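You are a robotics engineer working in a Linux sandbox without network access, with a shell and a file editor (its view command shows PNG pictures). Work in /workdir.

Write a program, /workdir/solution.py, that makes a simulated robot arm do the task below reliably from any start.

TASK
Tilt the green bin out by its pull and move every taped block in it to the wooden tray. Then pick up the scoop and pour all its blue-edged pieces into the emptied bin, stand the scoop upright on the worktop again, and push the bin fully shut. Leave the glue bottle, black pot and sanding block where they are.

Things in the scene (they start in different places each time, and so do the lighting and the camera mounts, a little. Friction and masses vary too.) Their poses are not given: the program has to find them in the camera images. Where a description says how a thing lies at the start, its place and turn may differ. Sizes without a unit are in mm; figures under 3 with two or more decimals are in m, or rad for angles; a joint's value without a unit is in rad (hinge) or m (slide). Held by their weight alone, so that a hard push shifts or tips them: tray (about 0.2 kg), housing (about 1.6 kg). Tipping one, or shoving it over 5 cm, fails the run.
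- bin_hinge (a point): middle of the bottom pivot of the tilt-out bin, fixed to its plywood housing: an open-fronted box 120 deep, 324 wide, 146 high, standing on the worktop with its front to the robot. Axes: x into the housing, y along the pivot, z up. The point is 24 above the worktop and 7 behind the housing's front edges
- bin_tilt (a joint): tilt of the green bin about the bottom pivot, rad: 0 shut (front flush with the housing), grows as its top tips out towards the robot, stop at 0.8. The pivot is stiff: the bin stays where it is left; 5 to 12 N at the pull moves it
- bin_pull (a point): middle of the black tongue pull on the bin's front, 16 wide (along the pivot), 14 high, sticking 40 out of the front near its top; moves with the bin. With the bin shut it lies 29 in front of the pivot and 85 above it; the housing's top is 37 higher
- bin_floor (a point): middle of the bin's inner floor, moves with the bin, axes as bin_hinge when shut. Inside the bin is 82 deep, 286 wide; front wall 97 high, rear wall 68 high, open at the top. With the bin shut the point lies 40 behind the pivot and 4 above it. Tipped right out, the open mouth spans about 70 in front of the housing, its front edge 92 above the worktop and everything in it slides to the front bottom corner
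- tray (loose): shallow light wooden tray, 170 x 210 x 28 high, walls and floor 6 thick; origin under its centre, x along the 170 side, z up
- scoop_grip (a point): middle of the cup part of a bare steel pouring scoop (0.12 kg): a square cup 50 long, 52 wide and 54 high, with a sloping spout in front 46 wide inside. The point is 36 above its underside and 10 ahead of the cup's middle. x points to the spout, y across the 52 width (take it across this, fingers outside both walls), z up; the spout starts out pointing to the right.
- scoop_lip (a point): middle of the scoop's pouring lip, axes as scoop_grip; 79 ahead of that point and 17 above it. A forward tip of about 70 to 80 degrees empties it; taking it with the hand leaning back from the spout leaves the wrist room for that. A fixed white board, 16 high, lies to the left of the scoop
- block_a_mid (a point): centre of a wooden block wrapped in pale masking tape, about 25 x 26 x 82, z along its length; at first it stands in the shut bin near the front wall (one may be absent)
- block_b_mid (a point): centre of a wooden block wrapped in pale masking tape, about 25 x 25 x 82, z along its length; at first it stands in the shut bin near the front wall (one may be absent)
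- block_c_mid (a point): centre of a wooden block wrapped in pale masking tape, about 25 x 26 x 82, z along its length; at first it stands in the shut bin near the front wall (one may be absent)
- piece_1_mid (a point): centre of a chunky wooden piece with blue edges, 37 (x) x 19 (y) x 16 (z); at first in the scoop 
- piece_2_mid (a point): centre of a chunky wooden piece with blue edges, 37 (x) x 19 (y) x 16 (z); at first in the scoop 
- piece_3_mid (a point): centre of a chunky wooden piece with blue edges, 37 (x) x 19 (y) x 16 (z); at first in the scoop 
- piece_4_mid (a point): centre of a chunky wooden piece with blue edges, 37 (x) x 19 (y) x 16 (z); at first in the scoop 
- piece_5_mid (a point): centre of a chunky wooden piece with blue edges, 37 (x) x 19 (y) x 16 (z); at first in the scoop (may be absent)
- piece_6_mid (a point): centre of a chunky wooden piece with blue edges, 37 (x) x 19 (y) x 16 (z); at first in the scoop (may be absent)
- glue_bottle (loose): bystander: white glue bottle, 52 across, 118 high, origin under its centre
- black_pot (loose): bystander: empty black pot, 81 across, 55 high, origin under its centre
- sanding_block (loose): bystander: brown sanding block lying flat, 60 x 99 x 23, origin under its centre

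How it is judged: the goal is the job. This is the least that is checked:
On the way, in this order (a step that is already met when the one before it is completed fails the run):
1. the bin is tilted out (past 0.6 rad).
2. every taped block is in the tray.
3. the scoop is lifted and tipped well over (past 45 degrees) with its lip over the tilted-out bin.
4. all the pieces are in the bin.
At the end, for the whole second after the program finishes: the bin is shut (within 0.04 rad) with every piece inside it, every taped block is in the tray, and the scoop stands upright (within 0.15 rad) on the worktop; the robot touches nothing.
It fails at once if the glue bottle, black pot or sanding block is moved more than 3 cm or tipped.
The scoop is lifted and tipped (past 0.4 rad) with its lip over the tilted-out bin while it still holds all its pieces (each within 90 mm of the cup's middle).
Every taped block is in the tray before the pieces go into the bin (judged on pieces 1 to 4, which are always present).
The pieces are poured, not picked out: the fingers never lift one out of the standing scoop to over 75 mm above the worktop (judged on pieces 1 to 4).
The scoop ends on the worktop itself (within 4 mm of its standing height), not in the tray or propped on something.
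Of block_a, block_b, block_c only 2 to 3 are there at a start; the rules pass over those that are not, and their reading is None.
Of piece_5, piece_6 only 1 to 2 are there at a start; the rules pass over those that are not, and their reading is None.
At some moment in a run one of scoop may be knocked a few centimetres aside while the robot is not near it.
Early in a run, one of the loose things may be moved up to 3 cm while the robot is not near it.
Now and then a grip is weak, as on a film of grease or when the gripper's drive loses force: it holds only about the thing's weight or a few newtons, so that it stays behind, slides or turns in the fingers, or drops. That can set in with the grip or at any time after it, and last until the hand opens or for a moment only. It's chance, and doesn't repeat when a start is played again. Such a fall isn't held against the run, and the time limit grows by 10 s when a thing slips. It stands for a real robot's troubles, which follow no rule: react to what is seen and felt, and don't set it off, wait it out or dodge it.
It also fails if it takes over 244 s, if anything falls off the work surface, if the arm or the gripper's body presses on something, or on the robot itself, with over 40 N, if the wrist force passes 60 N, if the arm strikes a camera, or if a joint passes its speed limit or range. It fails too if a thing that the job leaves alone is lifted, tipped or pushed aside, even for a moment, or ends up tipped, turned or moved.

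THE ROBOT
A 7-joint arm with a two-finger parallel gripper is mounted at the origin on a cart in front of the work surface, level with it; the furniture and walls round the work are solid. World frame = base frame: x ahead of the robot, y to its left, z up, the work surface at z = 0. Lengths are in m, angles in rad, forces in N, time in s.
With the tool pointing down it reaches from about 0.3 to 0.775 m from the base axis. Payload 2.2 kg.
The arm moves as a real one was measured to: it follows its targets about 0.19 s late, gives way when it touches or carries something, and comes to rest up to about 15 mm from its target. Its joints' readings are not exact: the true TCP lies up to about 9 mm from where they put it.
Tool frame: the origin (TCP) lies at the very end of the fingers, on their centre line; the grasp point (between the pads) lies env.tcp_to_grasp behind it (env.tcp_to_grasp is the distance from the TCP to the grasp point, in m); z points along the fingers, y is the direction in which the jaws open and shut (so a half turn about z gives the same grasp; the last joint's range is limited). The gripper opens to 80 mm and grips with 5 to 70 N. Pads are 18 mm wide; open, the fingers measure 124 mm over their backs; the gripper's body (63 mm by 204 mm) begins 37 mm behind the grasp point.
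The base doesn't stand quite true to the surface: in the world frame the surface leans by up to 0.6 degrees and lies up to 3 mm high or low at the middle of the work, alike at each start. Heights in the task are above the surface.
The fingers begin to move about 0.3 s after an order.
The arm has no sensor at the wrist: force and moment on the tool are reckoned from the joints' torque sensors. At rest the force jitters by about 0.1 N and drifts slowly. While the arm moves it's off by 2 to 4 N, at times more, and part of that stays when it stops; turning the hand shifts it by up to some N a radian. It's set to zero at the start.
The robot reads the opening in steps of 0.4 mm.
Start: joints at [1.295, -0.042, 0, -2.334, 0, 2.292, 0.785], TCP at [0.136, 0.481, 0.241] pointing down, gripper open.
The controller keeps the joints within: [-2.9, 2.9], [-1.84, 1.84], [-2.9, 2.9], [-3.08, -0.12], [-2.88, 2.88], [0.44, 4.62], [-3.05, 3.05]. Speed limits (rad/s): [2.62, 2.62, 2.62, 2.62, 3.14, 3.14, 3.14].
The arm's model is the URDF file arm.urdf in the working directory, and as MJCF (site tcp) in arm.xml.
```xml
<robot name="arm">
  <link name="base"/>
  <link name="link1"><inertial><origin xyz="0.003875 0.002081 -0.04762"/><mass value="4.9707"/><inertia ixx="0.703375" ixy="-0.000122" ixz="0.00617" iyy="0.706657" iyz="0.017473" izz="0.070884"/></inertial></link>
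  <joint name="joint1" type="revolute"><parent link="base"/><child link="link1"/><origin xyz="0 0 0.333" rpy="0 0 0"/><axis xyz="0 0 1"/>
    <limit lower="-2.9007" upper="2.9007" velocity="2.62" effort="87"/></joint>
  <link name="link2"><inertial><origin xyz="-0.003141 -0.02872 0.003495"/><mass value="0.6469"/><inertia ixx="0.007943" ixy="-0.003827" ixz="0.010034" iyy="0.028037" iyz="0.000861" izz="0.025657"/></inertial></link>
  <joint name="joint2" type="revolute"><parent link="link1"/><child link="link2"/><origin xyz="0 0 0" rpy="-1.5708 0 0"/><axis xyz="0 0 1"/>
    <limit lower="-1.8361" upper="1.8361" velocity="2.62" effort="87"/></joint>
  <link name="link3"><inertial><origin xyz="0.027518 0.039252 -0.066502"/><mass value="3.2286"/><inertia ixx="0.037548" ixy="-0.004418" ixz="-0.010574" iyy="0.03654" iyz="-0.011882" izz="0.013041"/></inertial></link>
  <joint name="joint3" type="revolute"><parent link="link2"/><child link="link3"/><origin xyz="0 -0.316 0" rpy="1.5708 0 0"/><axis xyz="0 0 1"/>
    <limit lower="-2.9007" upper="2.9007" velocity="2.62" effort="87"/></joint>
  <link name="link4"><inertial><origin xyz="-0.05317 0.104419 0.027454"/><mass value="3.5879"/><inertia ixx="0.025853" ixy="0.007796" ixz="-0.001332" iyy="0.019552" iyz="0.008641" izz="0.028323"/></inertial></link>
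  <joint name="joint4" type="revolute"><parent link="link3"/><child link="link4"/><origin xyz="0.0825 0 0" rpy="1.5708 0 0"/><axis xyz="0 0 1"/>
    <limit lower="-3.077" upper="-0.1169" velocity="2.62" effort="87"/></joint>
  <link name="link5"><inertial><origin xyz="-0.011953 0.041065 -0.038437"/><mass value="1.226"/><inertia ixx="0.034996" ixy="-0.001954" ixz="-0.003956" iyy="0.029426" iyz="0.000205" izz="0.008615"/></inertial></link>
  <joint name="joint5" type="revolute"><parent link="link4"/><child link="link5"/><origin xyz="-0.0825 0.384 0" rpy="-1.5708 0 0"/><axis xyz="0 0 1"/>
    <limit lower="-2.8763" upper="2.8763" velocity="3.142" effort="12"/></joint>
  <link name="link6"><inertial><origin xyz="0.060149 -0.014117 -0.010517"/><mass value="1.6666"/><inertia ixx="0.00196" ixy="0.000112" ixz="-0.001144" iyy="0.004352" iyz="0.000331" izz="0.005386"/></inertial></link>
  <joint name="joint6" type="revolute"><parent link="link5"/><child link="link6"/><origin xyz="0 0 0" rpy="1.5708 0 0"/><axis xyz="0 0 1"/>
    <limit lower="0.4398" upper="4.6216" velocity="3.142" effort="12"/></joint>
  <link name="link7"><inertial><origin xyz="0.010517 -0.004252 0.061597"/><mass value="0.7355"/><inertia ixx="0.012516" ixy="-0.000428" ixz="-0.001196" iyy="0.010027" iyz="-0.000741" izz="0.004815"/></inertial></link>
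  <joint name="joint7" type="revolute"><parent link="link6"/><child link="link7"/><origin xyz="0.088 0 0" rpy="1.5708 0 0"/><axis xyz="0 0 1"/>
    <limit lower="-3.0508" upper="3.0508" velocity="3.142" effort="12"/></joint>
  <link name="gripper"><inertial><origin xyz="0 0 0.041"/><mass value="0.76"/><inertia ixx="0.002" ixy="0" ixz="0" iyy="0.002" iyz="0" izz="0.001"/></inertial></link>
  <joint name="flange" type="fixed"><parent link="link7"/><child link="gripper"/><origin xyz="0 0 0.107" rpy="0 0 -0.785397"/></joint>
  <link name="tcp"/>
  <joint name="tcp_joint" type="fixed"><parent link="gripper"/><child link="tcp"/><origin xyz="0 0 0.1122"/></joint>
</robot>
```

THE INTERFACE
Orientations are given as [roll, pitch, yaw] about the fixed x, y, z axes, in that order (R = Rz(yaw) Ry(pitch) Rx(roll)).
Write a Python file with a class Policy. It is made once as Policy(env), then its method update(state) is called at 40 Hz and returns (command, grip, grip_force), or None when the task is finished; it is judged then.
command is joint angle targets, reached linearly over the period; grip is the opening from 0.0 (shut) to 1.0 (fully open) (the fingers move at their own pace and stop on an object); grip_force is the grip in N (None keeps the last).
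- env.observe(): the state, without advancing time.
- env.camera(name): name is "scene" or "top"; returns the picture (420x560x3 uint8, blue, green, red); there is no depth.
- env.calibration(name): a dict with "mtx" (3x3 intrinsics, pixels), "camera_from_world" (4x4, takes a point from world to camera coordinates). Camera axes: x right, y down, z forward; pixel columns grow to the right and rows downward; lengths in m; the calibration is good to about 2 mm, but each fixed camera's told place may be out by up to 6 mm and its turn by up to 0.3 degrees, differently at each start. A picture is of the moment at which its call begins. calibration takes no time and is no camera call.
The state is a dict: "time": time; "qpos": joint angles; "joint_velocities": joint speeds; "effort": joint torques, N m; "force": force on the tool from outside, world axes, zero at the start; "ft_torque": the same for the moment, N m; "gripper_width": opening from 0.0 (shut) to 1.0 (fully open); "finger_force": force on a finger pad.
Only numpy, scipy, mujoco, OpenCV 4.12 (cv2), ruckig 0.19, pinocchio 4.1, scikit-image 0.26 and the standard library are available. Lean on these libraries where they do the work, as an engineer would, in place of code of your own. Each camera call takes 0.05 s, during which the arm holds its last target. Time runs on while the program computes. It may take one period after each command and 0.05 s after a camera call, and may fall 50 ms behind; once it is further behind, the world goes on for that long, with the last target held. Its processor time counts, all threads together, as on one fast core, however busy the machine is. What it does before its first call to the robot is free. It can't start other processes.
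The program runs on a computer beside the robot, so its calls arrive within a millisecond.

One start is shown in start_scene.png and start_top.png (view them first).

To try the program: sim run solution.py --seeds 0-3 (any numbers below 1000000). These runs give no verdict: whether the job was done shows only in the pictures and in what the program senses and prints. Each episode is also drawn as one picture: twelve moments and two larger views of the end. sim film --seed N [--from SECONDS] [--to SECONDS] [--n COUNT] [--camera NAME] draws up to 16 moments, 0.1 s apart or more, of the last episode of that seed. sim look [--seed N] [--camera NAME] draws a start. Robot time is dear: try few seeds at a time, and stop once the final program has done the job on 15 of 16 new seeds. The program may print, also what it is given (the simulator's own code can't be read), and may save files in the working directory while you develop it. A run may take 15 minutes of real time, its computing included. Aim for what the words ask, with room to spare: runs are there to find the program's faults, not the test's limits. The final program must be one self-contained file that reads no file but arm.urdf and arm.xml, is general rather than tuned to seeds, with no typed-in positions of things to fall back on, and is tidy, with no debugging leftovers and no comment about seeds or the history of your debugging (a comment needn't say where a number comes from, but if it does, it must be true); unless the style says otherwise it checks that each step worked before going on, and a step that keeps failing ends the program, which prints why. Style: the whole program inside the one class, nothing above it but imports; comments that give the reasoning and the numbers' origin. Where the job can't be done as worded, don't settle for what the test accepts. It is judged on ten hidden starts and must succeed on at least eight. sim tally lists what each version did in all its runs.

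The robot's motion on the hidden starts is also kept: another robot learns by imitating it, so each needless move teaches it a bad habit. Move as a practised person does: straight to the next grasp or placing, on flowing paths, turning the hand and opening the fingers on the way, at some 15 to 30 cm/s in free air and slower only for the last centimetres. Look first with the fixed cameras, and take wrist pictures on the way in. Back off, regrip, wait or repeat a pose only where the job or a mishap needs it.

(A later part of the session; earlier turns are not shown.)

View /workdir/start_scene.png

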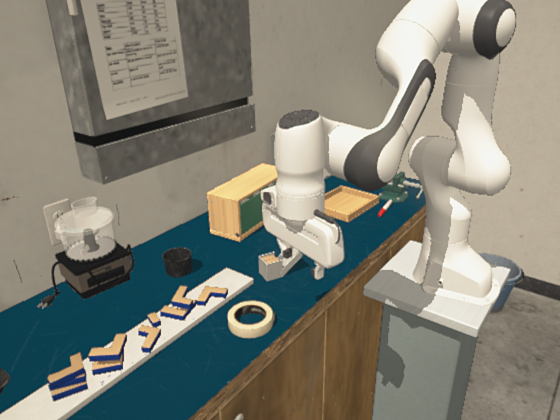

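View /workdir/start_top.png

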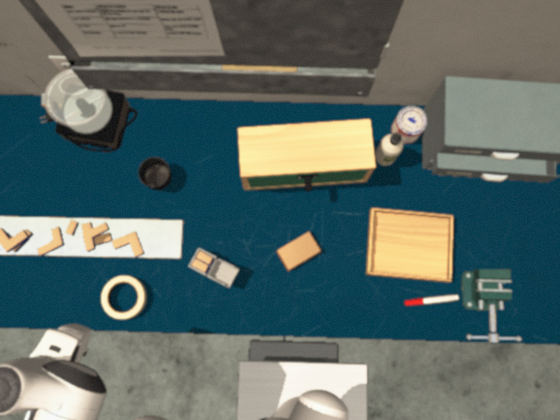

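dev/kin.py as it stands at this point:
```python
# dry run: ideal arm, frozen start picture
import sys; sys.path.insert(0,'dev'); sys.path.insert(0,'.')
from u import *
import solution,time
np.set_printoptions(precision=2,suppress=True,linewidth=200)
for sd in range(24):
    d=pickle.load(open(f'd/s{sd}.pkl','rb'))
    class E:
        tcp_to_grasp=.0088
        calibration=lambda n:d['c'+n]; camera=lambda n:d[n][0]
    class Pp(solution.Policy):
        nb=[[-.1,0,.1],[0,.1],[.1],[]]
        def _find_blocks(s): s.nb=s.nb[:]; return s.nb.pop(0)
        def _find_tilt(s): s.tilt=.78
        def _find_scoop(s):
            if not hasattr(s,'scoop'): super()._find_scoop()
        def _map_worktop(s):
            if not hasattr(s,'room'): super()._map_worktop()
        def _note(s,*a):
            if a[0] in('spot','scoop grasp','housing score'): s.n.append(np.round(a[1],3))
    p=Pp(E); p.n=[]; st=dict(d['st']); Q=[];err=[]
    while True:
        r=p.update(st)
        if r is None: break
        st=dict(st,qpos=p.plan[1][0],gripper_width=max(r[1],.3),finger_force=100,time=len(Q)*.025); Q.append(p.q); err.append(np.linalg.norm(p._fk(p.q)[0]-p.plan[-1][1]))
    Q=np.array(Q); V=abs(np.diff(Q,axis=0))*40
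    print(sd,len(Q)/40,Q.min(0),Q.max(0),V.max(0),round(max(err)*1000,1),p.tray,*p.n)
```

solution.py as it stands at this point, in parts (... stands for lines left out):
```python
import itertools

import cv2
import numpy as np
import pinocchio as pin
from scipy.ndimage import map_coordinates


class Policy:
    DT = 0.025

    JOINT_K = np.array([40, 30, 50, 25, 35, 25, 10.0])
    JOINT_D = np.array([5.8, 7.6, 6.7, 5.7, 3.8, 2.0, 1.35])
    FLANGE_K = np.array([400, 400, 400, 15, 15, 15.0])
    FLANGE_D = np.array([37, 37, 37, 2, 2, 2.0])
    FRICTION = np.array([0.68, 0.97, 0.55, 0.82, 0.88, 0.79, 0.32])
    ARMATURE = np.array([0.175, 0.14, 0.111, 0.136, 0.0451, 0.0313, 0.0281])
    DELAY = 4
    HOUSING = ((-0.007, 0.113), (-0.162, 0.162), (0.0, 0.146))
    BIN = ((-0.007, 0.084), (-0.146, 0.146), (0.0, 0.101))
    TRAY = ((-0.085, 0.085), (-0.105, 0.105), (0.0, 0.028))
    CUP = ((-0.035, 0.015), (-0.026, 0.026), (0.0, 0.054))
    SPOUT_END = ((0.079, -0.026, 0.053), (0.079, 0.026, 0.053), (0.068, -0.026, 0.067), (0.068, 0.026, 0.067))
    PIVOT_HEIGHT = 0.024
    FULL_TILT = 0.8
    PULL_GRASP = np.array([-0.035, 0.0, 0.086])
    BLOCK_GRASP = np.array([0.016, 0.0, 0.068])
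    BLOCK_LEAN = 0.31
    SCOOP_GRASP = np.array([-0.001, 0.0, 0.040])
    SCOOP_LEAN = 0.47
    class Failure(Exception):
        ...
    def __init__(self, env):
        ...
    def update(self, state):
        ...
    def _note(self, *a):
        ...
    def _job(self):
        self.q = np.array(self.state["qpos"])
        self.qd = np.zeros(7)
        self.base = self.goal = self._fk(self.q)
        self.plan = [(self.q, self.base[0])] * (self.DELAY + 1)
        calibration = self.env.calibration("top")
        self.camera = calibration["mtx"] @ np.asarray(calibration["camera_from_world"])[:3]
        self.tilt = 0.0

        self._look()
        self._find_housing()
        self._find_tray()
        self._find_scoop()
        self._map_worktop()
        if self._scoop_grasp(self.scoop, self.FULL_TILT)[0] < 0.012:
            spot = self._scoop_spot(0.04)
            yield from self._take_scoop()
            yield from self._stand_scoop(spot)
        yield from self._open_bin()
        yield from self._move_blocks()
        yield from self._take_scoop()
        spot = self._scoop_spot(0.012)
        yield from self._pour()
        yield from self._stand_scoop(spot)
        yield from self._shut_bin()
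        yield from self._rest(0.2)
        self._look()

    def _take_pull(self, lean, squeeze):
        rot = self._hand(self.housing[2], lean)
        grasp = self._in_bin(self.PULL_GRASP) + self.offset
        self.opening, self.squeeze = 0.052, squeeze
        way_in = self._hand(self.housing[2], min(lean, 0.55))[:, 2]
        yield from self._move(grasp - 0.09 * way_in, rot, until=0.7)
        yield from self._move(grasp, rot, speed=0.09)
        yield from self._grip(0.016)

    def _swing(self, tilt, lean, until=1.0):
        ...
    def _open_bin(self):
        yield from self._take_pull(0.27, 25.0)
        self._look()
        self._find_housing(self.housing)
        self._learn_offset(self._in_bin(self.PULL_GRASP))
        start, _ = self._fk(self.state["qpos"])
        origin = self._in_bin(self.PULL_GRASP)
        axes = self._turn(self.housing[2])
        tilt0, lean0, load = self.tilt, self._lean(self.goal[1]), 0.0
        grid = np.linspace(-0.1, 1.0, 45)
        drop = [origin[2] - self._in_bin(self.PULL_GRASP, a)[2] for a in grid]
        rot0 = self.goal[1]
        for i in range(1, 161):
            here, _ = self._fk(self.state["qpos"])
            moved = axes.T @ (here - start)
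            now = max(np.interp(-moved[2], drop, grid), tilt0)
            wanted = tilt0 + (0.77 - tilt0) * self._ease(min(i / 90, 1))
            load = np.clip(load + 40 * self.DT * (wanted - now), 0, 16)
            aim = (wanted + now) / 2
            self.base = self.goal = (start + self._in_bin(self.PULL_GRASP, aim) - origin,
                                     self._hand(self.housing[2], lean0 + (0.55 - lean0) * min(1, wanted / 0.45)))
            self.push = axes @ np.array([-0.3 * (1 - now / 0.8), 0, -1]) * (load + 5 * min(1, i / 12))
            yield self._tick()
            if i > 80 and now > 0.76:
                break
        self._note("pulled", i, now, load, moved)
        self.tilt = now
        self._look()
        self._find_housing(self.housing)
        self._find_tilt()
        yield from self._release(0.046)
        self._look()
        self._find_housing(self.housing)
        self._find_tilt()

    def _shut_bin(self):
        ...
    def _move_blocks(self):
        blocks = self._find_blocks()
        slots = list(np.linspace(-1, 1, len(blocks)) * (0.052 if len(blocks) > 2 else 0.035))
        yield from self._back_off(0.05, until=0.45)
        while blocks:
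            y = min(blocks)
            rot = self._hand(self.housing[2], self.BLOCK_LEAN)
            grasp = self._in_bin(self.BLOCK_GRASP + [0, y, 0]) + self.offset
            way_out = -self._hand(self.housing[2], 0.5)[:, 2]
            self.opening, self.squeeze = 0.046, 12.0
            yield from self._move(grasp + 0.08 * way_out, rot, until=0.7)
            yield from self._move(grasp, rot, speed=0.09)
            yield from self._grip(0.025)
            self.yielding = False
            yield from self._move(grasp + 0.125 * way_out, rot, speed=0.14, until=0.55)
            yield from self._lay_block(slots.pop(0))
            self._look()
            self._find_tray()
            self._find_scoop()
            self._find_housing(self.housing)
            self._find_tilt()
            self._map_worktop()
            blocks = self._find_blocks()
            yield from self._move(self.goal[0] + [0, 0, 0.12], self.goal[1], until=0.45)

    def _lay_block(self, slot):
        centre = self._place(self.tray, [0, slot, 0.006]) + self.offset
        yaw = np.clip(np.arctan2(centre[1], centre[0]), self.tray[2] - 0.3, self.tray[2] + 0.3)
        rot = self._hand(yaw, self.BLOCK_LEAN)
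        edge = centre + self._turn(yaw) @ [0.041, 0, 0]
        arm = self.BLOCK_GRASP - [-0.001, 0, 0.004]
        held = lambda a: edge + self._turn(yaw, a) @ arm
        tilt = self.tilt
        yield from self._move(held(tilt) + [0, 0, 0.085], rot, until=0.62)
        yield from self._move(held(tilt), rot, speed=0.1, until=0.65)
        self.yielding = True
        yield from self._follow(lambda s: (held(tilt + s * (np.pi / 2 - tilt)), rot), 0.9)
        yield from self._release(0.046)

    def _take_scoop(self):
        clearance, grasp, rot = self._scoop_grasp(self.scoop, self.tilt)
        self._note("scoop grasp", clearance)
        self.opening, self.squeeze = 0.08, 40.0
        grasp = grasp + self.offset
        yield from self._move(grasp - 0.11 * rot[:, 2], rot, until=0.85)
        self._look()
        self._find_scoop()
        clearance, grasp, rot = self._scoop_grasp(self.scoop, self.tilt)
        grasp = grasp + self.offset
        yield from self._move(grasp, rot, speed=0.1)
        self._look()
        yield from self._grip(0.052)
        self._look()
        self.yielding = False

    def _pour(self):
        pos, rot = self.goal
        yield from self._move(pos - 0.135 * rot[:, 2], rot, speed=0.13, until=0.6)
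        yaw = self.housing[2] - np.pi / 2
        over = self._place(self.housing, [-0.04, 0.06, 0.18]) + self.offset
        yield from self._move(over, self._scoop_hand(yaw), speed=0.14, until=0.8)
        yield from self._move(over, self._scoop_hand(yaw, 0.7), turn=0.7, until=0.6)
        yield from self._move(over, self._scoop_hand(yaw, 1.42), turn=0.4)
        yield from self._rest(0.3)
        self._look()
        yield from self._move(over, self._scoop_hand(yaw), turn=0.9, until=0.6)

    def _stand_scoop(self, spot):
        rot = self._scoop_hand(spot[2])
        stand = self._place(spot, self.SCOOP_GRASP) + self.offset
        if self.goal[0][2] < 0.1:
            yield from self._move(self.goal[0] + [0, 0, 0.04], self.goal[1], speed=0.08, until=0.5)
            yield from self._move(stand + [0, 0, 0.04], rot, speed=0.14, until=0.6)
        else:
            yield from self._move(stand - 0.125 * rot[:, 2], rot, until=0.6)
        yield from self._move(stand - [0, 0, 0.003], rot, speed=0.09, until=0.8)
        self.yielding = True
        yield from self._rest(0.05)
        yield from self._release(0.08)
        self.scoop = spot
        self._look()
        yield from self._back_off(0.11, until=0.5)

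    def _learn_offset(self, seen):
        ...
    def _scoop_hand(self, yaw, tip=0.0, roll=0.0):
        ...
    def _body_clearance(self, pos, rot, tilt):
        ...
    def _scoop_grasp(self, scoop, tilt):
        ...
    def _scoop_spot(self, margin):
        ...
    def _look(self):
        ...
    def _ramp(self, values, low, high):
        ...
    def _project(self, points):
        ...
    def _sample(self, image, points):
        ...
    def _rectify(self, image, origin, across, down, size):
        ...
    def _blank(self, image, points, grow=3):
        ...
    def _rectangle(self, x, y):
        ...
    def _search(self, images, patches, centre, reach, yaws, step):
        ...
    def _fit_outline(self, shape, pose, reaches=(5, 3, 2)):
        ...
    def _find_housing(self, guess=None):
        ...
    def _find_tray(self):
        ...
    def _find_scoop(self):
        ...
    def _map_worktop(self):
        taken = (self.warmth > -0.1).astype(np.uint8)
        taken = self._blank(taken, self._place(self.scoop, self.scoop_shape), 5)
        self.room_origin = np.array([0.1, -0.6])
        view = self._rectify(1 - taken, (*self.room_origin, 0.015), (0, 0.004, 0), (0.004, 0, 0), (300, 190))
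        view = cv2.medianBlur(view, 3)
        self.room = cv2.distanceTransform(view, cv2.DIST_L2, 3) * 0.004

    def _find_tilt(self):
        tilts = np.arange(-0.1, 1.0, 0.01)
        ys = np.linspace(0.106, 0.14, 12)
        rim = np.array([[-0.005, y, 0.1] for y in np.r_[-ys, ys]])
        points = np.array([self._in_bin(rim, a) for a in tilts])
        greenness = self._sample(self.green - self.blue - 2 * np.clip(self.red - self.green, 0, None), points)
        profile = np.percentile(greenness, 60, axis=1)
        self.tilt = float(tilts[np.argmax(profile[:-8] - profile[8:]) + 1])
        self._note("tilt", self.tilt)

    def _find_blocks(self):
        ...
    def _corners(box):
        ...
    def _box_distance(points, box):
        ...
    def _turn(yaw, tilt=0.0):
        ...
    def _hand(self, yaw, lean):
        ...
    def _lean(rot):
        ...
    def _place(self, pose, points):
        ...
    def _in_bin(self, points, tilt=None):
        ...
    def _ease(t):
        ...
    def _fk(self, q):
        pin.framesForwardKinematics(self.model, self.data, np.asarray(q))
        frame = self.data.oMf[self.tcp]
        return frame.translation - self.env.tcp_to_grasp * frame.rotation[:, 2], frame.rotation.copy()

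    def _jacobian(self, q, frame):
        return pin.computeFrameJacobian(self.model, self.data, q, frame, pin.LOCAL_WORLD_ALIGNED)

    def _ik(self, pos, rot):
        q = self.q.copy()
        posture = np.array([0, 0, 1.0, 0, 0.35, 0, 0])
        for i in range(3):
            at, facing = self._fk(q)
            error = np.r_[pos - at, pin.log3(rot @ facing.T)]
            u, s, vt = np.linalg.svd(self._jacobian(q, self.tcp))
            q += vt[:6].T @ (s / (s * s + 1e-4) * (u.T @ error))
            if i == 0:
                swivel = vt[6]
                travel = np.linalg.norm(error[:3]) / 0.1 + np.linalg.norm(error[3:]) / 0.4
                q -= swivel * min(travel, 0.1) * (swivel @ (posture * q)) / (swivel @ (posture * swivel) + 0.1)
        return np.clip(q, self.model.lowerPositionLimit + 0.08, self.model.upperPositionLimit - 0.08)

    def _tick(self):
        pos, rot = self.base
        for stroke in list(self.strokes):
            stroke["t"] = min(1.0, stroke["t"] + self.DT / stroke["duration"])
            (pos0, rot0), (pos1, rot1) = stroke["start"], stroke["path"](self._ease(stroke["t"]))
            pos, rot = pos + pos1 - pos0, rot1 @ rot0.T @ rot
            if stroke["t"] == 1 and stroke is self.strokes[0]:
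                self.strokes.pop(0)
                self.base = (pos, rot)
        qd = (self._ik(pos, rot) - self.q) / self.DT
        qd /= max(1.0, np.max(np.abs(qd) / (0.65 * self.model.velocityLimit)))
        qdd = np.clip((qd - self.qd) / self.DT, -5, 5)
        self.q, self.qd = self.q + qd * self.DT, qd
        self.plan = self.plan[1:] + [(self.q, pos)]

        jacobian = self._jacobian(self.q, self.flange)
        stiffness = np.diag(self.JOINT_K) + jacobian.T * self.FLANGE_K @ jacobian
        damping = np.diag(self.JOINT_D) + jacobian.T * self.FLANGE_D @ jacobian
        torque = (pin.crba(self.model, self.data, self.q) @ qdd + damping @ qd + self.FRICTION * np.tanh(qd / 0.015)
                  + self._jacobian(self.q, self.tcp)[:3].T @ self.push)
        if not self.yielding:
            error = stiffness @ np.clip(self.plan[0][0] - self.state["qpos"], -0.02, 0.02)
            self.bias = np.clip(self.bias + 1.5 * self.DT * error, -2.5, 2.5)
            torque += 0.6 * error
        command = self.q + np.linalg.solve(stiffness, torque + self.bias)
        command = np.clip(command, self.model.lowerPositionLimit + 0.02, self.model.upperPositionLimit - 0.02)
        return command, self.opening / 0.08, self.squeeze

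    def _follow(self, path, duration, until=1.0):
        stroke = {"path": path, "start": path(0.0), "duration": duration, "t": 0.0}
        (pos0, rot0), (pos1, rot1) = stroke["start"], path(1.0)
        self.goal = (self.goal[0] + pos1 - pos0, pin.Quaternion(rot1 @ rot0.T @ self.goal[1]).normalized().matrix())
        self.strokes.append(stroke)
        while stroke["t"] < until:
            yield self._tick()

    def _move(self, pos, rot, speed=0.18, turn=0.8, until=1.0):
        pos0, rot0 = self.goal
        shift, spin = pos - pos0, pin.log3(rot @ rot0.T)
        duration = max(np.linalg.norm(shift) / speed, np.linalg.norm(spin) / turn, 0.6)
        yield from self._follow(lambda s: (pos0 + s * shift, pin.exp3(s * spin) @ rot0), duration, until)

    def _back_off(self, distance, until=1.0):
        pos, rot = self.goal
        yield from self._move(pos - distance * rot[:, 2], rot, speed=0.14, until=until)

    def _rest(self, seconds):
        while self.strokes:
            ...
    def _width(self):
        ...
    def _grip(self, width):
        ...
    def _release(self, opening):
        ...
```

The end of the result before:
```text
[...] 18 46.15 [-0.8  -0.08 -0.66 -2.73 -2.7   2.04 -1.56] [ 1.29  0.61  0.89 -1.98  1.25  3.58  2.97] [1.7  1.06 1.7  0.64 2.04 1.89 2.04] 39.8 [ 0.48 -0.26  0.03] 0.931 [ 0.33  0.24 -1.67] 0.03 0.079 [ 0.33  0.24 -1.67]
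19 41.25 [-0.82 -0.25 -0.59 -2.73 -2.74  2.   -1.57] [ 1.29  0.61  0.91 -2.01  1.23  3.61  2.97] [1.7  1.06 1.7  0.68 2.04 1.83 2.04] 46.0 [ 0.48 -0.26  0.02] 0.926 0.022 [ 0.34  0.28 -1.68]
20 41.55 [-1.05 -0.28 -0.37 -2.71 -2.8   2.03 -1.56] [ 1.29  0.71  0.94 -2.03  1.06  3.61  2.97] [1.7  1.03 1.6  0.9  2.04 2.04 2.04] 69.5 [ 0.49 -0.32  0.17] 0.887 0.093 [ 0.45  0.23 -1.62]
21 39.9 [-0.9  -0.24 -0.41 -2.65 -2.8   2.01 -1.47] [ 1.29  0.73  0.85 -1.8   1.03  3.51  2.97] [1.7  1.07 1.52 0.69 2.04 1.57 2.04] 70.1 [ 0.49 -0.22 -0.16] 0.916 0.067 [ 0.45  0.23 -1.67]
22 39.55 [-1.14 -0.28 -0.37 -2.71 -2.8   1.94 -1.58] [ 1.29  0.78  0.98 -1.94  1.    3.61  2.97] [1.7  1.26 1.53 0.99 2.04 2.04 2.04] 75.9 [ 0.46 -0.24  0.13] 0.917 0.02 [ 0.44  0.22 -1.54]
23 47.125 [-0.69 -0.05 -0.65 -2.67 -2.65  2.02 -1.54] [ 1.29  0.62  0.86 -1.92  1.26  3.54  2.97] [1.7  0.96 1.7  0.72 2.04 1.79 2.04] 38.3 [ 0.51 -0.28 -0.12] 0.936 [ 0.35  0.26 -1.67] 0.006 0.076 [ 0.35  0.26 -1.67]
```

```bash
cd /workdir; python3 - <<'E'
s=open('solution.py').read()
a=s.index('    def _ik(');b=s.index('    def _tick(')
s=s[:a]+'''    def _ik(self, pos, rot):
        q = self.q.copy()
        task = np.array([0.001] * 3 + [0.03] * 3) ** -2.0
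        posture = np.array([0, 0, 1.0, 0, 1.5, 0, 0])
        calm = 3.0
        for _ in range(3):
            at, facing = self._fk(q)
            jacobian = self._jacobian(q, self.tcp)
            jacobian[:3] += pin.skew(self.env.tcp_to_grasp * facing[:, 2]) @ jacobian[3:]
            error = np.r_[pos - at, pin.log3(rot @ facing.T)]
            q += np.linalg.solve(jacobian.T * task @ jacobian + np.diag(posture + calm),
                                 jacobian.T @ (task * error) - posture * q + calm * (self.q - q))
        return np.clip(q, self.model.lowerPositionLimit + 0.08, self.model.upperPositionLimit - 0.08)

'''+s[b:]
open('solution.py','w').write(s)
E
sed -i 's/err.append(\(.*\))$/err.append(\1); ro.append(np.linalg.norm(solution.pin.log3(p._fk(p.q)[1].T@p.want)))/; s/Q=\[\];err=\[\]/Q=[];err=[];ro=[]/; s/,p.tray,\*p.n)/,round(max(ro),3))/; s/^        def _find_tilt/        def _ik(s,p,r): s.want=r; return super()._ik(p,r)\n&/' dev/kin.py; python3 dev/kin.py
```

```text
0 40.75 [-1.02 -0.27 -1.07 -2.86 -0.92  1.87 -1.55] [ 1.41  0.8   0.45 -1.74  1.13  4.34  1.55] [1.7  1.08 1.7  0.94 2.04 2.   2.04] 43.3 0.263
1 40.375 [-0.92 -0.24 -0.72 -2.78 -0.74  2.09 -1.44] [ 1.29  0.81  0.66 -1.97  0.76  4.27  1.05] [1.7  1.1  1.7  0.81 2.04 2.04 1.73] 22.6 0.136
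2 45.85 [-1.1  -0.04 -0.48 -2.7  -2.67  1.96 -1.4 ] [ 1.29  0.91  1.23 -1.88  0.96  3.54  2.97] [1.7  1.56 1.7  0.83 2.04 1.57 2.04] 39.4 0.651
3 41.15 [-1.02 -0.32 -0.57 -2.76 -1.47  1.96 -1.49] [ 1.29  0.81  0.58 -1.98  0.77  4.3   1.56] [1.7  1.7  1.69 1.09 2.04 2.04 2.04] 105.8 0.471
4 40.725 [-0.94 -0.27 -0.92 -2.77 -0.83  2.01 -1.41] [ 1.29  0.81  0.91 -1.93  0.84  4.27  1.3 ] [1.7  1.13 1.7  0.73 2.04 2.04 2.04] 34.1 0.197
5 39.875 [-1.13 -0.28 -0.55 -2.76 -2.8   1.99 -1.42] [ 1.29  0.79  0.99 -1.94  0.84  3.57  2.97] [1.7  1.21 1.7  0.72 2.04 1.95 2.04] 56.9 0.728
6 40.275 [-1.12 -0.28 -0.49 -2.79 -2.8   2.07 -1.58] [ 1.29  0.7   1.08 -2.13  1.09  3.68  2.97] [1.7  1.09 1.7  0.71 2.04 1.78 2.04] 51.6 0.78
7 46.525 [-1.   -0.04 -0.33 -2.71 -2.79  1.99 -1.46] [ 1.29  0.66  0.93 -1.95  0.97  3.58  2.97] [1.7  1.04 1.7  0.78 2.04 1.65 2.04] 45.0 0.711
8 47.675 [-0.93 -0.1  -0.33 -2.77 -2.8   1.99 -1.52] [ 1.29  0.7   1.02 -2.02  1.03  3.63  2.97] [1.7  1.09 1.7  0.77 2.04 1.9  2.04] 49.1 0.74
9 40.325 [-0.87 -0.31 -0.54 -2.75 -1.56  1.94 -1.49] [ 1.29  0.81  0.57 -1.97  0.75  4.3   1.6 ] [1.7  1.54 1.7  0.93 2.04 2.04 2.04] 109.0 0.49
10 41.55 [-0.96 -0.24 -0.77 -2.89 -2.8   2.06 -1.47] [ 1.65  0.7   0.98 -1.99  0.96  3.6   2.97] [1.7  1.26 1.7  0.66 2.04 1.59 2.04] 55.6 0.743
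11 40.225 [-1.22 -0.34 -1.17 -2.88 -2.8   2.04 -1.63] [ 1.86  0.64  1.14 -2.06  1.19  3.73  2.97] [1.7  1.51 1.7  0.84 2.04 1.78 2.04] 48.2 0.828
12 46.8 [-1.08 -0.04 -0.83 -2.71 -0.4   1.83 -1.39] [ 1.29  0.87  1.2  -1.45  0.92  4.24  1.47] [1.7  1.49 1.7  1.13 2.04 2.   1.48] 5.0 0.101
13 45.6 [-1.04 -0.09 -0.46 -2.8  -2.8   2.05 -1.55] [ 1.29  0.74  1.07 -2.09  1.03  3.66  2.97] [1.7  1.18 1.7  0.77 2.04 1.97 2.04] 53.6 0.75
14 40.2 [-1.08 -0.33 -0.53 -2.86 -1.42  1.86 -1.6 ] [ 1.29  0.81  0.56 -1.83  0.88  4.41  1.46] [1.7  1.4  1.63 1.27 2.04 2.04 2.04] 92.5 0.454
15 41.75 [-1.17 -0.24 -0.57 -2.75 -2.8   2.12 -1.46] [ 1.3   0.89  1.09 -2.01  0.86  3.6   2.97] [1.7  1.49 1.7  0.82 2.04 2.04 2.04] 50.2 0.68
16 41.35 [-1.4  -0.28 -0.32 -2.77 -2.8   2.05 -1.58] [ 1.29  1.1   1.2  -2.15  0.97  3.68  2.97] [1.7  1.7  1.7  0.94 2.04 2.04 2.04] 63.9 0.695
17 46.15 [-1.02 -0.11 -0.43 -2.8  -2.8   2.01 -1.58] [ 1.29  0.63  1.05 -2.12  1.15  3.67  2.97] [1.7  1.   1.7  0.74 2.04 1.74 2.04] 48.6 0.776
18 46.15 [-0.9  -0.07 -0.58 -2.73 -2.67  2.05 -1.53] [ 1.29  0.59  0.83 -1.99  1.15  3.59  2.97] [1.7  1.06 1.7  0.73 2.04 1.8  2.04] 37.8 0.673
19 41.275 [-0.9  -0.25 -0.51 -2.73 -2.71  2.01 -1.54] [ 1.29  0.58  0.9  -2.01  1.14  3.61  2.97] [1.7  1.06 1.7  0.71 2.04 1.62 2.04] 43.9 0.71
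20 41.575 [-1.02 -0.28 -0.93 -2.82 -0.94  2.07 -1.49] [ 1.29  0.8   0.62 -2.03  0.91  4.32  1.26] [1.7  0.98 1.7  0.83 2.04 2.04 2.04] 42.2 0.234
21 39.875 [-0.98 -0.24 -0.85 -2.7  -0.64  2.02 -1.29] [ 1.29  0.82  1.   -1.81  0.71  4.2   1.26] [1.7  1.07 1.7  0.69 2.04 2.04 1.73] 19.5 0.12
22 39.55 [-1.01 -0.28 -0.82 -2.82 -0.92  1.94 -1.5 ] [ 1.29  0.8   0.58 -1.94  0.85  4.33  1.11] [1.7  1.11 1.7  0.97 2.04 2.04 2.04] 37.8 0.208
23 47.15 [-0.73 -0.05 -0.61 -2.68 -2.61  2.03 -1.48] [ 1.29  0.62  0.73 -1.92  1.12  3.55  2.97] [1.7  0.96 1.7  0.7  2.04 1.71 2.04] 36.5 0.643
```

```bash
cd /workdir; python3 - <<'E'
s=open('solution.py').read()
def between(a,b,new):
    global s
    i=s.index(a);j=s.index(b,i); s=s[:i]+new+s[j:]
between('    def _ik(','        qdd = np.clip','''    def _ik(self, pos, rot, seed):
        q = np.array(seed)
        task = np.array([0.001] * 3 + [0.025] * 3) ** -2.0
        posture = np.array([0, 0, 3.0, 0, 2.0, 0, 0])
        for _ in range(40):
            at, facing = self._fk(q)
            jacobian = self._jacobian(q, self.tcp)
            jacobian[:3] += pin.skew(self.env.tcp_to_grasp * facing[:, 2]) @ jacobian[3:]
            error = np.r_[pos - at, pin.log3(rot @ facing.T)]
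            step = np.linalg.solve(jacobian.T * task @ jacobian + np.diag(posture + 3),
                                   jacobian.T @ (task * error) - posture * q)
            q = np.clip(q + step / max(1, np.abs(step).max() / 0.3),
                        self.model.lowerPositionLimit + 0.08, self.model.upperPositionLimit - 0.08)
            if np.abs(step).max() < 1e-4:
                break
        return q

    def _tick(self):
        q = self.q_goal.copy()
        for stroke in self.strokes:
            stroke["t"] = min(1.0, stroke["t"] + self.DT / stroke["duration"])
            q += stroke["path"](self._ease(stroke["t"])) - stroke["path"](1.0)
        self.strokes = [stroke for stroke in self.strokes if stroke["t"] < 1]
        qd = (q - self.q) / self.DT
        qd /= max(1.0, np.max(np.abs(qd) / (0.65 * self.model.velocityLimit)))
''')
s=s.replace('self.plan[1:] + [(self.q, pos)]','self.plan[1:] + [(self.q, self._fk(self.q)[0])]')
between('    def _follow(','    def _back_off','''    def _stroke(self, knots, duration, until):
        path = CubicSpline(np.linspace(0, 1, len(knots) + 1), [self.q_goal] + knots)
        duration = max(duration, np.abs(path(np.linspace(0.2, 0.8, 7), 1)).max() / 0.8)
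        stroke = {"path": path, "duration": duration, "t": 0.0}
        self.strokes.append(stroke)
        self.q_goal = knots[-1]
        while stroke["t"] < until:
            yield self._tick()

    def _follow(self, path, duration, until=1.0):
        knots = [self.q_goal]
        for s in (0.25, 0.5, 0.75, 1.0):
            knots.append(self._ik(*path(s), knots[-1]))
        self.goal = path(1.0)
        yield from self._stroke(knots[1:], duration, until)

    def _move(self, pos, rot, speed=0.18, turn=0.8, until=1.0):
        pos0, rot0 = self.goal
        shift, spin = pos - pos0, pin.log3(rot @ rot0.T)
        duration = max(np.linalg.norm(shift) / speed, np.linalg.norm(spin) / turn, 0.6)
        yield from self._follow(lambda s: (pos0 + s * shift, pin.exp3(s * spin) @ rot0), duration, until)

    def _travel(self, pos, rot, speed=0.18, until=1.0):
        bearing = np.arctan2(pos[1], pos[0])
        twist = (bearing - np.arctan2(-rot[0, 1], rot[1, 1])) % (2 * np.pi) - np.pi
        lean = np.arcsin(rot[:2, 2] @ [np.cos(bearing), np.sin(bearing)])
        q = self._ik(pos, rot, [bearing, 0.2, 0, -2.4, 0, 2.6 + 1.5 * lean, np.pi / 4 + twist])
        duration = max(np.linalg.norm(pos - self.goal[0]) / speed, 0.6)
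        self.goal = (pos, rot)
        yield from self._stroke([q], duration, until)

''')
s=s.replace('import pinocchio as pin\n','import pinocchio as pin\nfrom scipy.interpolate import CubicSpline\n')
s=s.replace('self.q = np.array(self.state["qpos"])','self.q = self.q_goal = np.array(self.state["qpos"])').replace('self.base = self.goal = self._fk(self.q)','self.goal = self._fk(self.q)').replace('self.base[0]','self.goal[0]')
s=s.replace('self.base = self.goal = (start','self.goal = (start').replace('            self.push = axes @','            self.q_goal = self._ik(*self.goal, self.q_goal)\n            self.push = axes @')
for a in ['(grasp - 0.09 * way_in','(grasp + 0.08 * way_out','(held(tilt) + [0, 0, 0.085]','(grasp - 0.11 * rot','(over, self._scoop_hand(yaw), speed=0.14','(stand - 0.125']:
    assert 'self._move'+a in s; s=s.replace('self._move'+a,'self._travel'+a)
s=s.replace('self.tray[2] - 0.3, self.tray[2] + 0.3','self.tray[2] - 0.4, self.tray[2] + 0.4')
open('solution.py','w').write(s)
E
python3 - <<'E'
s=open('/workdir/dev/kin.py').read()
s=s.replace("        def _ik(s,p,r): s.want=r; return super()._ik(p,r)\n","""        def _ik(s,p,r,sd_):
            t=time.time(); q=super()._ik(p,r,sd_); a,b=s._fk(q); err.append(np.linalg.norm(a-p)); ro.append(np.linalg.norm(solution.pin.log3(b.T@r))); return q
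        def _stroke(s,k,T,u):
            if sd in (11,9): print('   ',len(Q)/40,k[-1],s.goal[0],round(T,1),round(ro[-1],3))
            yield from super()._stroke(k,T,u)
""")
s=s[:s.index('; err.append(np.linalg.norm(p._fk')]+s[s.index('\n    Q=np.array'):]
open('/workdir/dev/kin.py','w').write(s)
E
python3 dev/kin.py
```

```text
0 41.925 [-0.88 -0.07 -0.35 -2.74 -0.45  1.86 -1.58] [ 1.29  0.8   0.25 -1.74  1.2   4.35  1.58] [1.5  1.02 0.95 0.65 1.5  1.5  1.37] 0.0 0.002
1 40.75 [-0.78 -0.04 -0.25 -2.67 -0.58  1.98 -1.53] [ 1.29  0.81  0.24 -1.95  0.93  4.27  1.07] [0.89 1.11 0.41 0.61 1.47 1.5  1.3 ] 0.0 0.001
2 46.475 [-0.64 -0.04 -0.38 -2.66 -0.41  1.95 -1.51] [ 1.29  0.81  0.23 -1.87  1.18  4.25  1.56] [1.5  1.08 0.64 0.83 1.49 1.5  1.35] 0.0 0.003
3 41.85 [-0.9  -0.04 -0.19 -2.69 -0.54  1.94 -1.56] [ 1.29  0.81  0.22 -1.97  0.9   4.29  0.97] [0.83 1.07 0.47 0.64 1.46 1.5  1.3 ] 0.0 0.002
4 41.425 [-0.75 -0.04 -0.18 -2.66 -0.46  2.   -1.51] [ 1.29  0.81  0.24 -1.92  1.04  4.27  1.32] [1.13 1.13 0.43 0.49 1.5  1.5  1.34] 0.0 0.002
5 40.675 [-0.86 -0.04 -0.18 -2.74 -0.46  1.98 -1.52] [ 1.29  0.81  0.25 -1.93  1.03  4.28  1.29] [1.04 1.22 0.83 0.53 1.5  1.5  1.34] 0.0 0.003
6 41.175 [-0.66 -0.08 -0.28 -2.81 -0.54  2.07 -1.6 ] [ 1.29  0.81  0.15 -2.12  1.14  4.41  1.49] [1.13 1.09 0.97 0.46 1.5  1.5  1.37] 0.0 0.002
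7 46.875 [-0.9  -0.04 -0.28 -2.71 -0.44  1.99 -1.53] [ 1.29  0.8   0.24 -1.94  1.12  4.29  1.46] [1.43 1.02 0.58 0.78 1.5  1.5  1.36] 0.0 0.002
8 48.225 [-0.81 -0.04 -0.23 -2.77 -0.47  1.98 -1.57] [ 1.29  0.8   0.19 -2.01  1.12  4.35  1.44] [1.21 0.97 0.68 0.77 1.5  1.5  1.36] 0.0 0.002
    0.0 [-0.07  0.14  0.02 -2.37  0.08  2.77  0.6 ] [ 0.56 -0.03  0.2 ] 3.7 0.0
    2.6 [-0.1   0.39  0.05 -2.28  0.05  2.94  0.62] [ 0.58 -0.03  0.11] 1.0 0.0
    6.05 [-0.21  0.51  0.1  -2.52 -0.13  3.57  0.72] [ 0.53 -0.03  0.06] 0.6 0.001
    6.075 [-0.26  0.34  0.12 -2.64 -0.19  3.53  0.76] [ 0.51 -0.03  0.1 ] 0.6 0.001
    6.35 [-0.35  0.24  0.13 -2.37  0.24  2.9   0.27] [ 0.55 -0.13  0.15] 0.7 0.001
    6.9 [-0.38  0.49  0.17 -2.22  0.1   3.    0.38] [ 0.59 -0.13  0.08] 0.9 0.001
    7.875 [-0.29  0.1   0.05 -2.43  0.27  2.82  0.24] [ 0.53 -0.13  0.19] 0.9 0.001
    8.375 [-0.65  0.36  0.12 -2.2   0.17  2.85  0.32] [ 0.53 -0.31  0.15] 1.0 0.001
    9.025 [-0.71  0.57  0.17 -2.17  0.09  3.02  0.36] [ 0.53 -0.31  0.06] 0.8 0.001
    9.6 [-0.76  0.63  0.19 -2.24  0.02  3.14  0.38] [ 0.5  -0.3   0.02] 0.9 0.001
    10.5 [-0.76  0.63  0.19 -2.24  0.02  3.14  0.38] [ 0.5  -0.3   0.02] 0.6 0.001
    10.525 [-0.68  0.31  0.14 -2.3   0.21  2.9   0.27] [ 0.5  -0.3   0.14] 0.7 0.001
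    10.85 [-0.11  0.2   0.06 -2.45  0.12  2.95  0.56] [ 0.54 -0.03  0.15] 1.5 0.001
    11.925 [-0.13  0.45  0.08 -2.3   0.04  3.06  0.62] [ 0.58 -0.03  0.08] 0.9 0.0
    12.9 [-0.07  0.05  0.01 -2.52  0.13  2.87  0.55] [ 0.52 -0.03  0.19] 0.9 0.001
    13.4 [-0.56  0.29  0.11 -2.32  0.16  2.91  0.4 ] [ 0.52 -0.26  0.15] 1.3 0.001
    14.2 [-0.63  0.51  0.16 -2.28  0.05  3.09  0.47] [ 0.52 -0.26  0.06] 0.8 0.001
    14.775 [-0.67  0.58  0.17 -2.35 -0.01  3.22  0.49] [ 0.49 -0.25  0.02] 0.9 0.001
    15.675 [-0.67  0.58  0.17 -2.35 -0.01  3.22  0.49] [ 0.49 -0.25  0.02] 0.6 0.001
    15.7 [-0.6   0.24  0.13 -2.42  0.21  2.95  0.35] [ 0.49 -0.25  0.14] 0.7 0.001
    16.025 [ 0.16  0.19 -0.04 -2.46 -0.07  2.96  0.91] [0.54 0.07 0.15] 1.8 0.0
    17.3 [ 0.17  0.45 -0.05 -2.31 -0.02  3.06  0.88] [0.58 0.07 0.08] 0.9 0.0
    18.275 [ 0.13  0.04 -0.01 -2.53 -0.07  2.88  0.92] [0.52 0.07 0.19] 0.9 0.0
    18.775 [-0.46  0.23  0.08 -2.42  0.14  2.95  0.51] [ 0.51 -0.21  0.15] 1.6 0.001
    19.75 [-0.52  0.46  0.12 -2.39  0.02  3.15  0.58] [ 0.51 -0.21  0.06] 0.8 0.001
    20.325 [-0.53  0.54  0.11 -2.45 -0.03  3.29  0.61] [ 0.48 -0.2   0.02] 0.9 0.001
    21.225 [-0.53  0.54  0.11 -2.45 -0.03  3.29  0.61] [ 0.48 -0.2   0.02] 0.6 0.001
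    21.25 [-0.48  0.18  0.1  -2.52  0.18  3.    0.46] [ 0.48 -0.2   0.14] 0.7 0.001
    21.575 [ 0.75  0.38 -0.06 -2.03 -0.23  1.99  0.4 ] [0.41 0.3  0.14] 2.8 0.0
    23.95 [ 0.75  0.5  -0.11 -2.18 -0.26  2.26  0.41] [0.4  0.25 0.04] 1.1 0.0
    25.15 [ 0.76  0.37 -0.05 -1.99 -0.22  1.93  0.4 ] [0.42 0.31 0.16] 1.0 0.0
    25.775 [ 0.29  0.32 -0.13 -2.06 -0.56  2.25 -0.3 ] [0.58 0.03 0.18] 2.3 0.001
    27.6 [-0.07  0.29  0.08 -2.1   0.29  2.35 -1.05] [0.58 0.03 0.18] 1.0 0.001
    28.3 [-0.4   0.46  0.22 -1.95  0.88  1.92 -1.56] [0.58 0.03 0.18] 1.8 0.001
    30.425 [ 0.29  0.32 -0.13 -2.06 -0.56  2.25 -0.3 ] [0.58 0.03 0.18] 1.6 0.001
    31.85 [ 0.85  0.28 -0.08 -2.16 -0.38  2.09  0.18] [0.39 0.31 0.15] 1.8 0.001
    32.975 [ 0.86  0.48 -0.2  -2.27 -0.44  2.41  0.2 ] [0.4  0.25 0.04] 1.4 0.001
    34.45 [ 0.87  0.48 -0.2  -2.27 -0.44  2.41  0.2 ] [0.4  0.25 0.04] 0.6 0.001
    34.475 [ 0.85  0.31 -0.09 -2.18 -0.39  2.14  0.18] [0.39 0.3  0.14] 0.8 0.001
    34.875 [-0.2   0.51  0.03 -2.74 -0.21  4.25  0.74] [ 0.49 -0.03  0.14] 1.9 0.001
    36.725 [-0.15  0.81  0.02 -2.48 -0.18  4.28  0.74] [ 0.53 -0.03  0.06] 1.0 0.0
    37.8 [-0.07  0.4   0.03 -2.21  0.04  2.81  0.64] [ 0.59 -0.03  0.11] 2.0 0.0
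    40.125 [-0.07  0.4   0.03 -2.21  0.04  2.81  0.64] [ 0.59 -0.03  0.11] 0.6 0.0
    40.15 [-0.06  0.2   0.01 -2.26  0.04  2.66  0.64] [ 0.58 -0.03  0.19] 0.6 0.0
9 40.975 [-0.77 -0.04 -0.2  -2.68 -0.54  1.92 -1.56] [ 1.29  0.81  0.22 -1.95  0.88  4.28  0.92] [0.83 1.02 0.41 0.66 1.47 1.5  1.31] 0.0 0.001
10 41.9 [-0.72 -0.04 -0.3  -2.77 -0.74  2.05 -1.54] [ 1.29  0.8   0.21 -1.98  1.1   4.31  1.42] [1.26 1.26 0.63 0.47 1.5  1.5  1.35] 0.0 0.002
    0.0 [ 0.06 -0.08  0.02 -2.65 -0.16  2.83  1.12] [0.47 0.04 0.2 ] 3.1 0.001
    2.175 [ 0.22  0.22 -0.16 -2.57 -0.16  3.06  1.13] [0.5  0.04 0.11] 1.0 0.002
    5.525 [ 0.32  0.44 -0.11 -2.77  0.24  3.74  0.9 ] [0.45 0.04 0.06] 0.6 0.001
    5.55 [ 0.38  0.24 -0.11 -2.88  0.36  3.67  0.82] [0.42 0.05 0.1 ] 0.6 0.002
    5.825 [-0.12 -0.02 -0.   -2.77  0.03  3.06  0.75] [ 0.44 -0.06  0.15] 0.7 0.0
    6.375 [-0.15  0.29  0.02 -2.62 -0.    3.22  0.77] [ 0.48 -0.06  0.08] 0.9 0.0
    7.35 [-0.12 -0.21 -0.01 -2.83  0.01  2.93  0.76] [ 0.42 -0.05  0.19] 0.9 0.0
    7.85 [-0.65  0.22  0.04 -2.43  0.06  2.96  0.66] [ 0.45 -0.32  0.15] 1.5 0.0
    8.8 [-0.68  0.46  0.06 -2.39  0.01  3.16  0.69] [ 0.45 -0.32  0.06] 0.8 0.0
    9.375 [-0.69  0.53  0.05 -2.45 -0.02  3.3   0.71] [ 0.42 -0.3   0.02] 0.9 0.0
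    10.275 [-0.69  0.53  0.05 -2.45 -0.02  3.29  0.71] [ 0.42 -0.3   0.02] 0.6 0.0
    10.3 [-0.67  0.17  0.05 -2.53  0.09  3.01  0.63] [ 0.42 -0.3   0.14] 0.7 0.001
    10.625 [ 0.05  0.01 -0.01 -2.72 -0.38  3.02  1.31] [0.46 0.04 0.15] 1.9 0.003
    11.975 [ 0.33  0.31 -0.23 -2.59 -0.01  3.19  1.03] [0.49 0.04 0.08] 0.9 0.002
    13.05 [ 0.01 -0.18  0.08 -2.79 -0.21  2.91  1.19] [0.43 0.04 0.19] 0.9 0.001
    13.95 [-0.53  0.18 -0.   -2.5  -0.    2.99  0.79] [ 0.46 -0.27  0.15] 1.8 0.0
    15.05 [-0.53  0.42 -0.   -2.46 -0.    3.2   0.79] [ 0.46 -0.27  0.06] 0.8 0.0
    15.625 [-0.53  0.51 -0.   -2.52  0.    3.34  0.79] [ 0.43 -0.25  0.02] 0.9 0.0
    16.525 [-0.53  0.51 -0.   -2.52  0.    3.34  0.79] [ 0.43 -0.25  0.02] 0.6 0.0
    16.55 [-0.53  0.13 -0.   -2.6  -0.    3.04  0.79] [ 0.43 -0.25  0.14] 0.7 0.0
    16.875 [ 0.33  0.08 -0.08 -2.6  -0.52  2.93  1.64] [0.47 0.14 0.15] 2.2 0.003
    18.425 [ 0.64  0.37 -0.35 -2.48 -0.11  3.12  1.33] [0.51 0.14 0.08] 0.9 0.002
    19.475 [ 0.24 -0.09  0.06 -2.66 -0.4   2.84  1.56] [0.45 0.14 0.19] 0.9 0.002
    20.175 [-0.43  0.14 -0.   -2.56 -0.    3.01  0.79] [ 0.47 -0.22  0.15] 2.0 0.0
    21.425 [-0.43  0.4  -0.   -2.52 -0.    3.23  0.79] [ 0.47 -0.22  0.06] 0.8 0.0
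    22.0 [-0.43  0.49 -0.   -2.57  0.    3.37  0.79] [ 0.44 -0.2   0.02] 0.9 0.0
    22.9 [-0.43  0.49 -0.   -2.57  0.    3.37  0.79] [ 0.44 -0.2   0.02] 0.6 0.0
    22.925 [-0.43  0.09 -0.   -2.66 -0.    3.06  0.79] [ 0.44 -0.2   0.14] 0.7 0.0
    23.25 [ 0.73  0.11 -0.07 -2.5  -0.77  2.41  0.24] [0.38 0.24 0.14] 2.5 0.002
    25.35 [ 0.9   0.41 -0.38 -2.45 -0.91  2.7   0.33] [0.41 0.19 0.04] 1.1 0.003
    26.55 [ 0.74  0.06 -0.03 -2.5  -0.72  2.36  0.21] [0.38 0.25 0.16] 1.0 0.001
    27.175 [ 0.39  0.2  -0.07 -2.21 -0.49  2.14 -0.03] [0.5  0.1  0.18] 1.4 0.001
    28.275 [ 0.12  0.09  0.04 -2.4   0.38  2.52 -0.82] [0.5  0.1  0.18] 1.0 0.001
    29.125 [-0.17  0.19  0.11 -2.35  1.21  2.11 -1.64] [0.5  0.1  0.18] 1.8 0.002
    31.25 [ 0.39  0.2  -0.07 -2.21 -0.49  2.14 -0.03] [0.5  0.1  0.18] 1.6 0.001
    32.975 [ 0.8   0.36 -0.07 -2.03 -0.31  2.02  0.25] [0.42 0.31 0.15] 1.3 0.0
    33.75 [ 0.8   0.52 -0.16 -2.17 -0.35  2.32  0.27] [0.41 0.25 0.04] 1.4 0.001
    35.225 [ 0.8   0.52 -0.16 -2.17 -0.35  2.32  0.27] [0.41 0.25 0.04] 0.6 0.001
    35.25 [ 0.8   0.38 -0.08 -2.06 -0.32  2.06  0.25] [0.42 0.3  0.14] 0.8 0.0
    35.65 [ 0.37  0.51 -0.03 -2.95  0.39  4.43  0.94] [0.4  0.05 0.14] 1.4 0.001
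    37.725 [ 0.26  0.82 -0.01 -2.69  0.31  4.48  0.92] [0.45 0.04 0.06] 1.0 0.001
    38.8 [ 0.13  0.23 -0.06 -2.51 -0.11  2.93  1.07] [0.5  0.04 0.11] 2.0 0.001
    41.175 [ 0.13  0.23 -0.06 -2.51 -0.11  2.93  1.07] [0.5  0.04 0.11] 0.6 0.001
    41.2 [ 0.08 -0.02  0.   -2.56 -0.1   2.73  1.06] [0.49 0.04 0.19] 0.6 0.0
11 42.025 [-0.7  -0.18 -0.4  -2.86 -0.92  2.03 -1.64] [ 1.29  0.82  0.11 -2.05  1.21  4.48  1.66] [1.45 1.13 1.23 0.56 1.51 1.5  1.38] 0.0 0.004
12 47.325 [-0.83 -0.04 -0.33 -2.63 -0.42  1.82 -1.51] [ 1.29  0.81  0.24 -1.45  1.14  4.25  1.5 ] [1.5  1.11 0.62 1.09 1.49 1.5  1.35] 0.0 0.002
13 46.35 [-0.82 -0.04 -0.24 -2.78 -0.54  2.04 -1.59] [ 1.29  0.8   0.25 -2.09  1.1   4.38  1.42] [1.07 1.21 0.79 0.46 1.5  1.5  1.36] 0.0 0.003
14 41.525 [-0.94 -0.06 -0.22 -2.8  -0.58  1.86 -1.63] [ 1.29  0.81  0.28 -1.83  0.95  4.41  1.03] [0.99 1.   0.87 0.59 1.45 1.5  1.31] 0.0 0.003
15 42.5 [-0.88 -0.04 -0.26 -2.71 -0.62  2.04 -1.54] [ 1.29  0.81  0.25 -2.    1.01  4.31  1.24] [0.92 1.   0.65 0.53 1.49 1.5  1.33] 0.0 0.002
16 42.425 [-0.75 -0.06 -0.2  -2.81 -0.54  2.01 -1.61] [ 1.29  0.81  0.19 -2.14  1.03  4.42  1.27] [0.85 1.01 0.84 0.56 1.47 1.5  1.33] 0.0 0.002
17 47.05 [-0.8  -0.11 -0.34 -2.8  -0.47  2.   -1.6 ] [ 1.29  0.81  0.22 -2.11  1.19  4.4   1.58] [1.37 1.03 1.05 0.59 1.5  1.5  1.37] 0.0 0.003
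18 46.975 [-0.77 -0.07 -0.42 -2.73 -0.58  2.04 -1.56] [ 1.29  0.8   0.18 -1.98  1.23  4.31  1.63] [1.5  1.07 0.93 0.45 1.49 1.5  1.36] 0.0 0.003
19 42.3 [-0.77 -0.07 -0.38 -2.75 -0.43  2.   -1.57] [ 1.29  0.8   0.17 -2.    1.21  4.33  1.6 ] [1.5  1.07 0.95 0.46 1.5  1.5  1.37] 0.0 0.003
20 42.45 [-0.92 -0.04 -0.32 -2.72 -0.62  2.05 -1.55] [ 1.29  0.8   0.28 -2.01  1.04  4.33  1.29] [0.93 0.97 0.65 0.51 1.49 1.5  1.34] 0.0 0.002
21 40.3 [-0.51 -0.04 -0.18 -2.59 -0.43  2.01 -1.46] [ 1.29  0.82  0.29 -1.8   1.    4.2   1.29] [1.21 1.07 0.52 0.5  1.5  1.5  1.33] 0.0 0.002
22 40.475 [-0.85 -0.04 -0.21 -2.72 -0.52  1.94 -1.57] [ 1.29  0.8   0.27 -1.93  0.97  4.33  1.14] [1.1  1.   0.88 0.57 1.47 1.5  1.31] 0.0 0.003
23 48.225 [-0.64 -0.04 -0.45 -2.69 -0.62  2.02 -1.54] [ 1.29  0.8   0.2  -1.91  1.24  4.26  1.64] [1.5  0.96 0.82 0.46 1.48 1.5  1.35] 0.0 0.003
```

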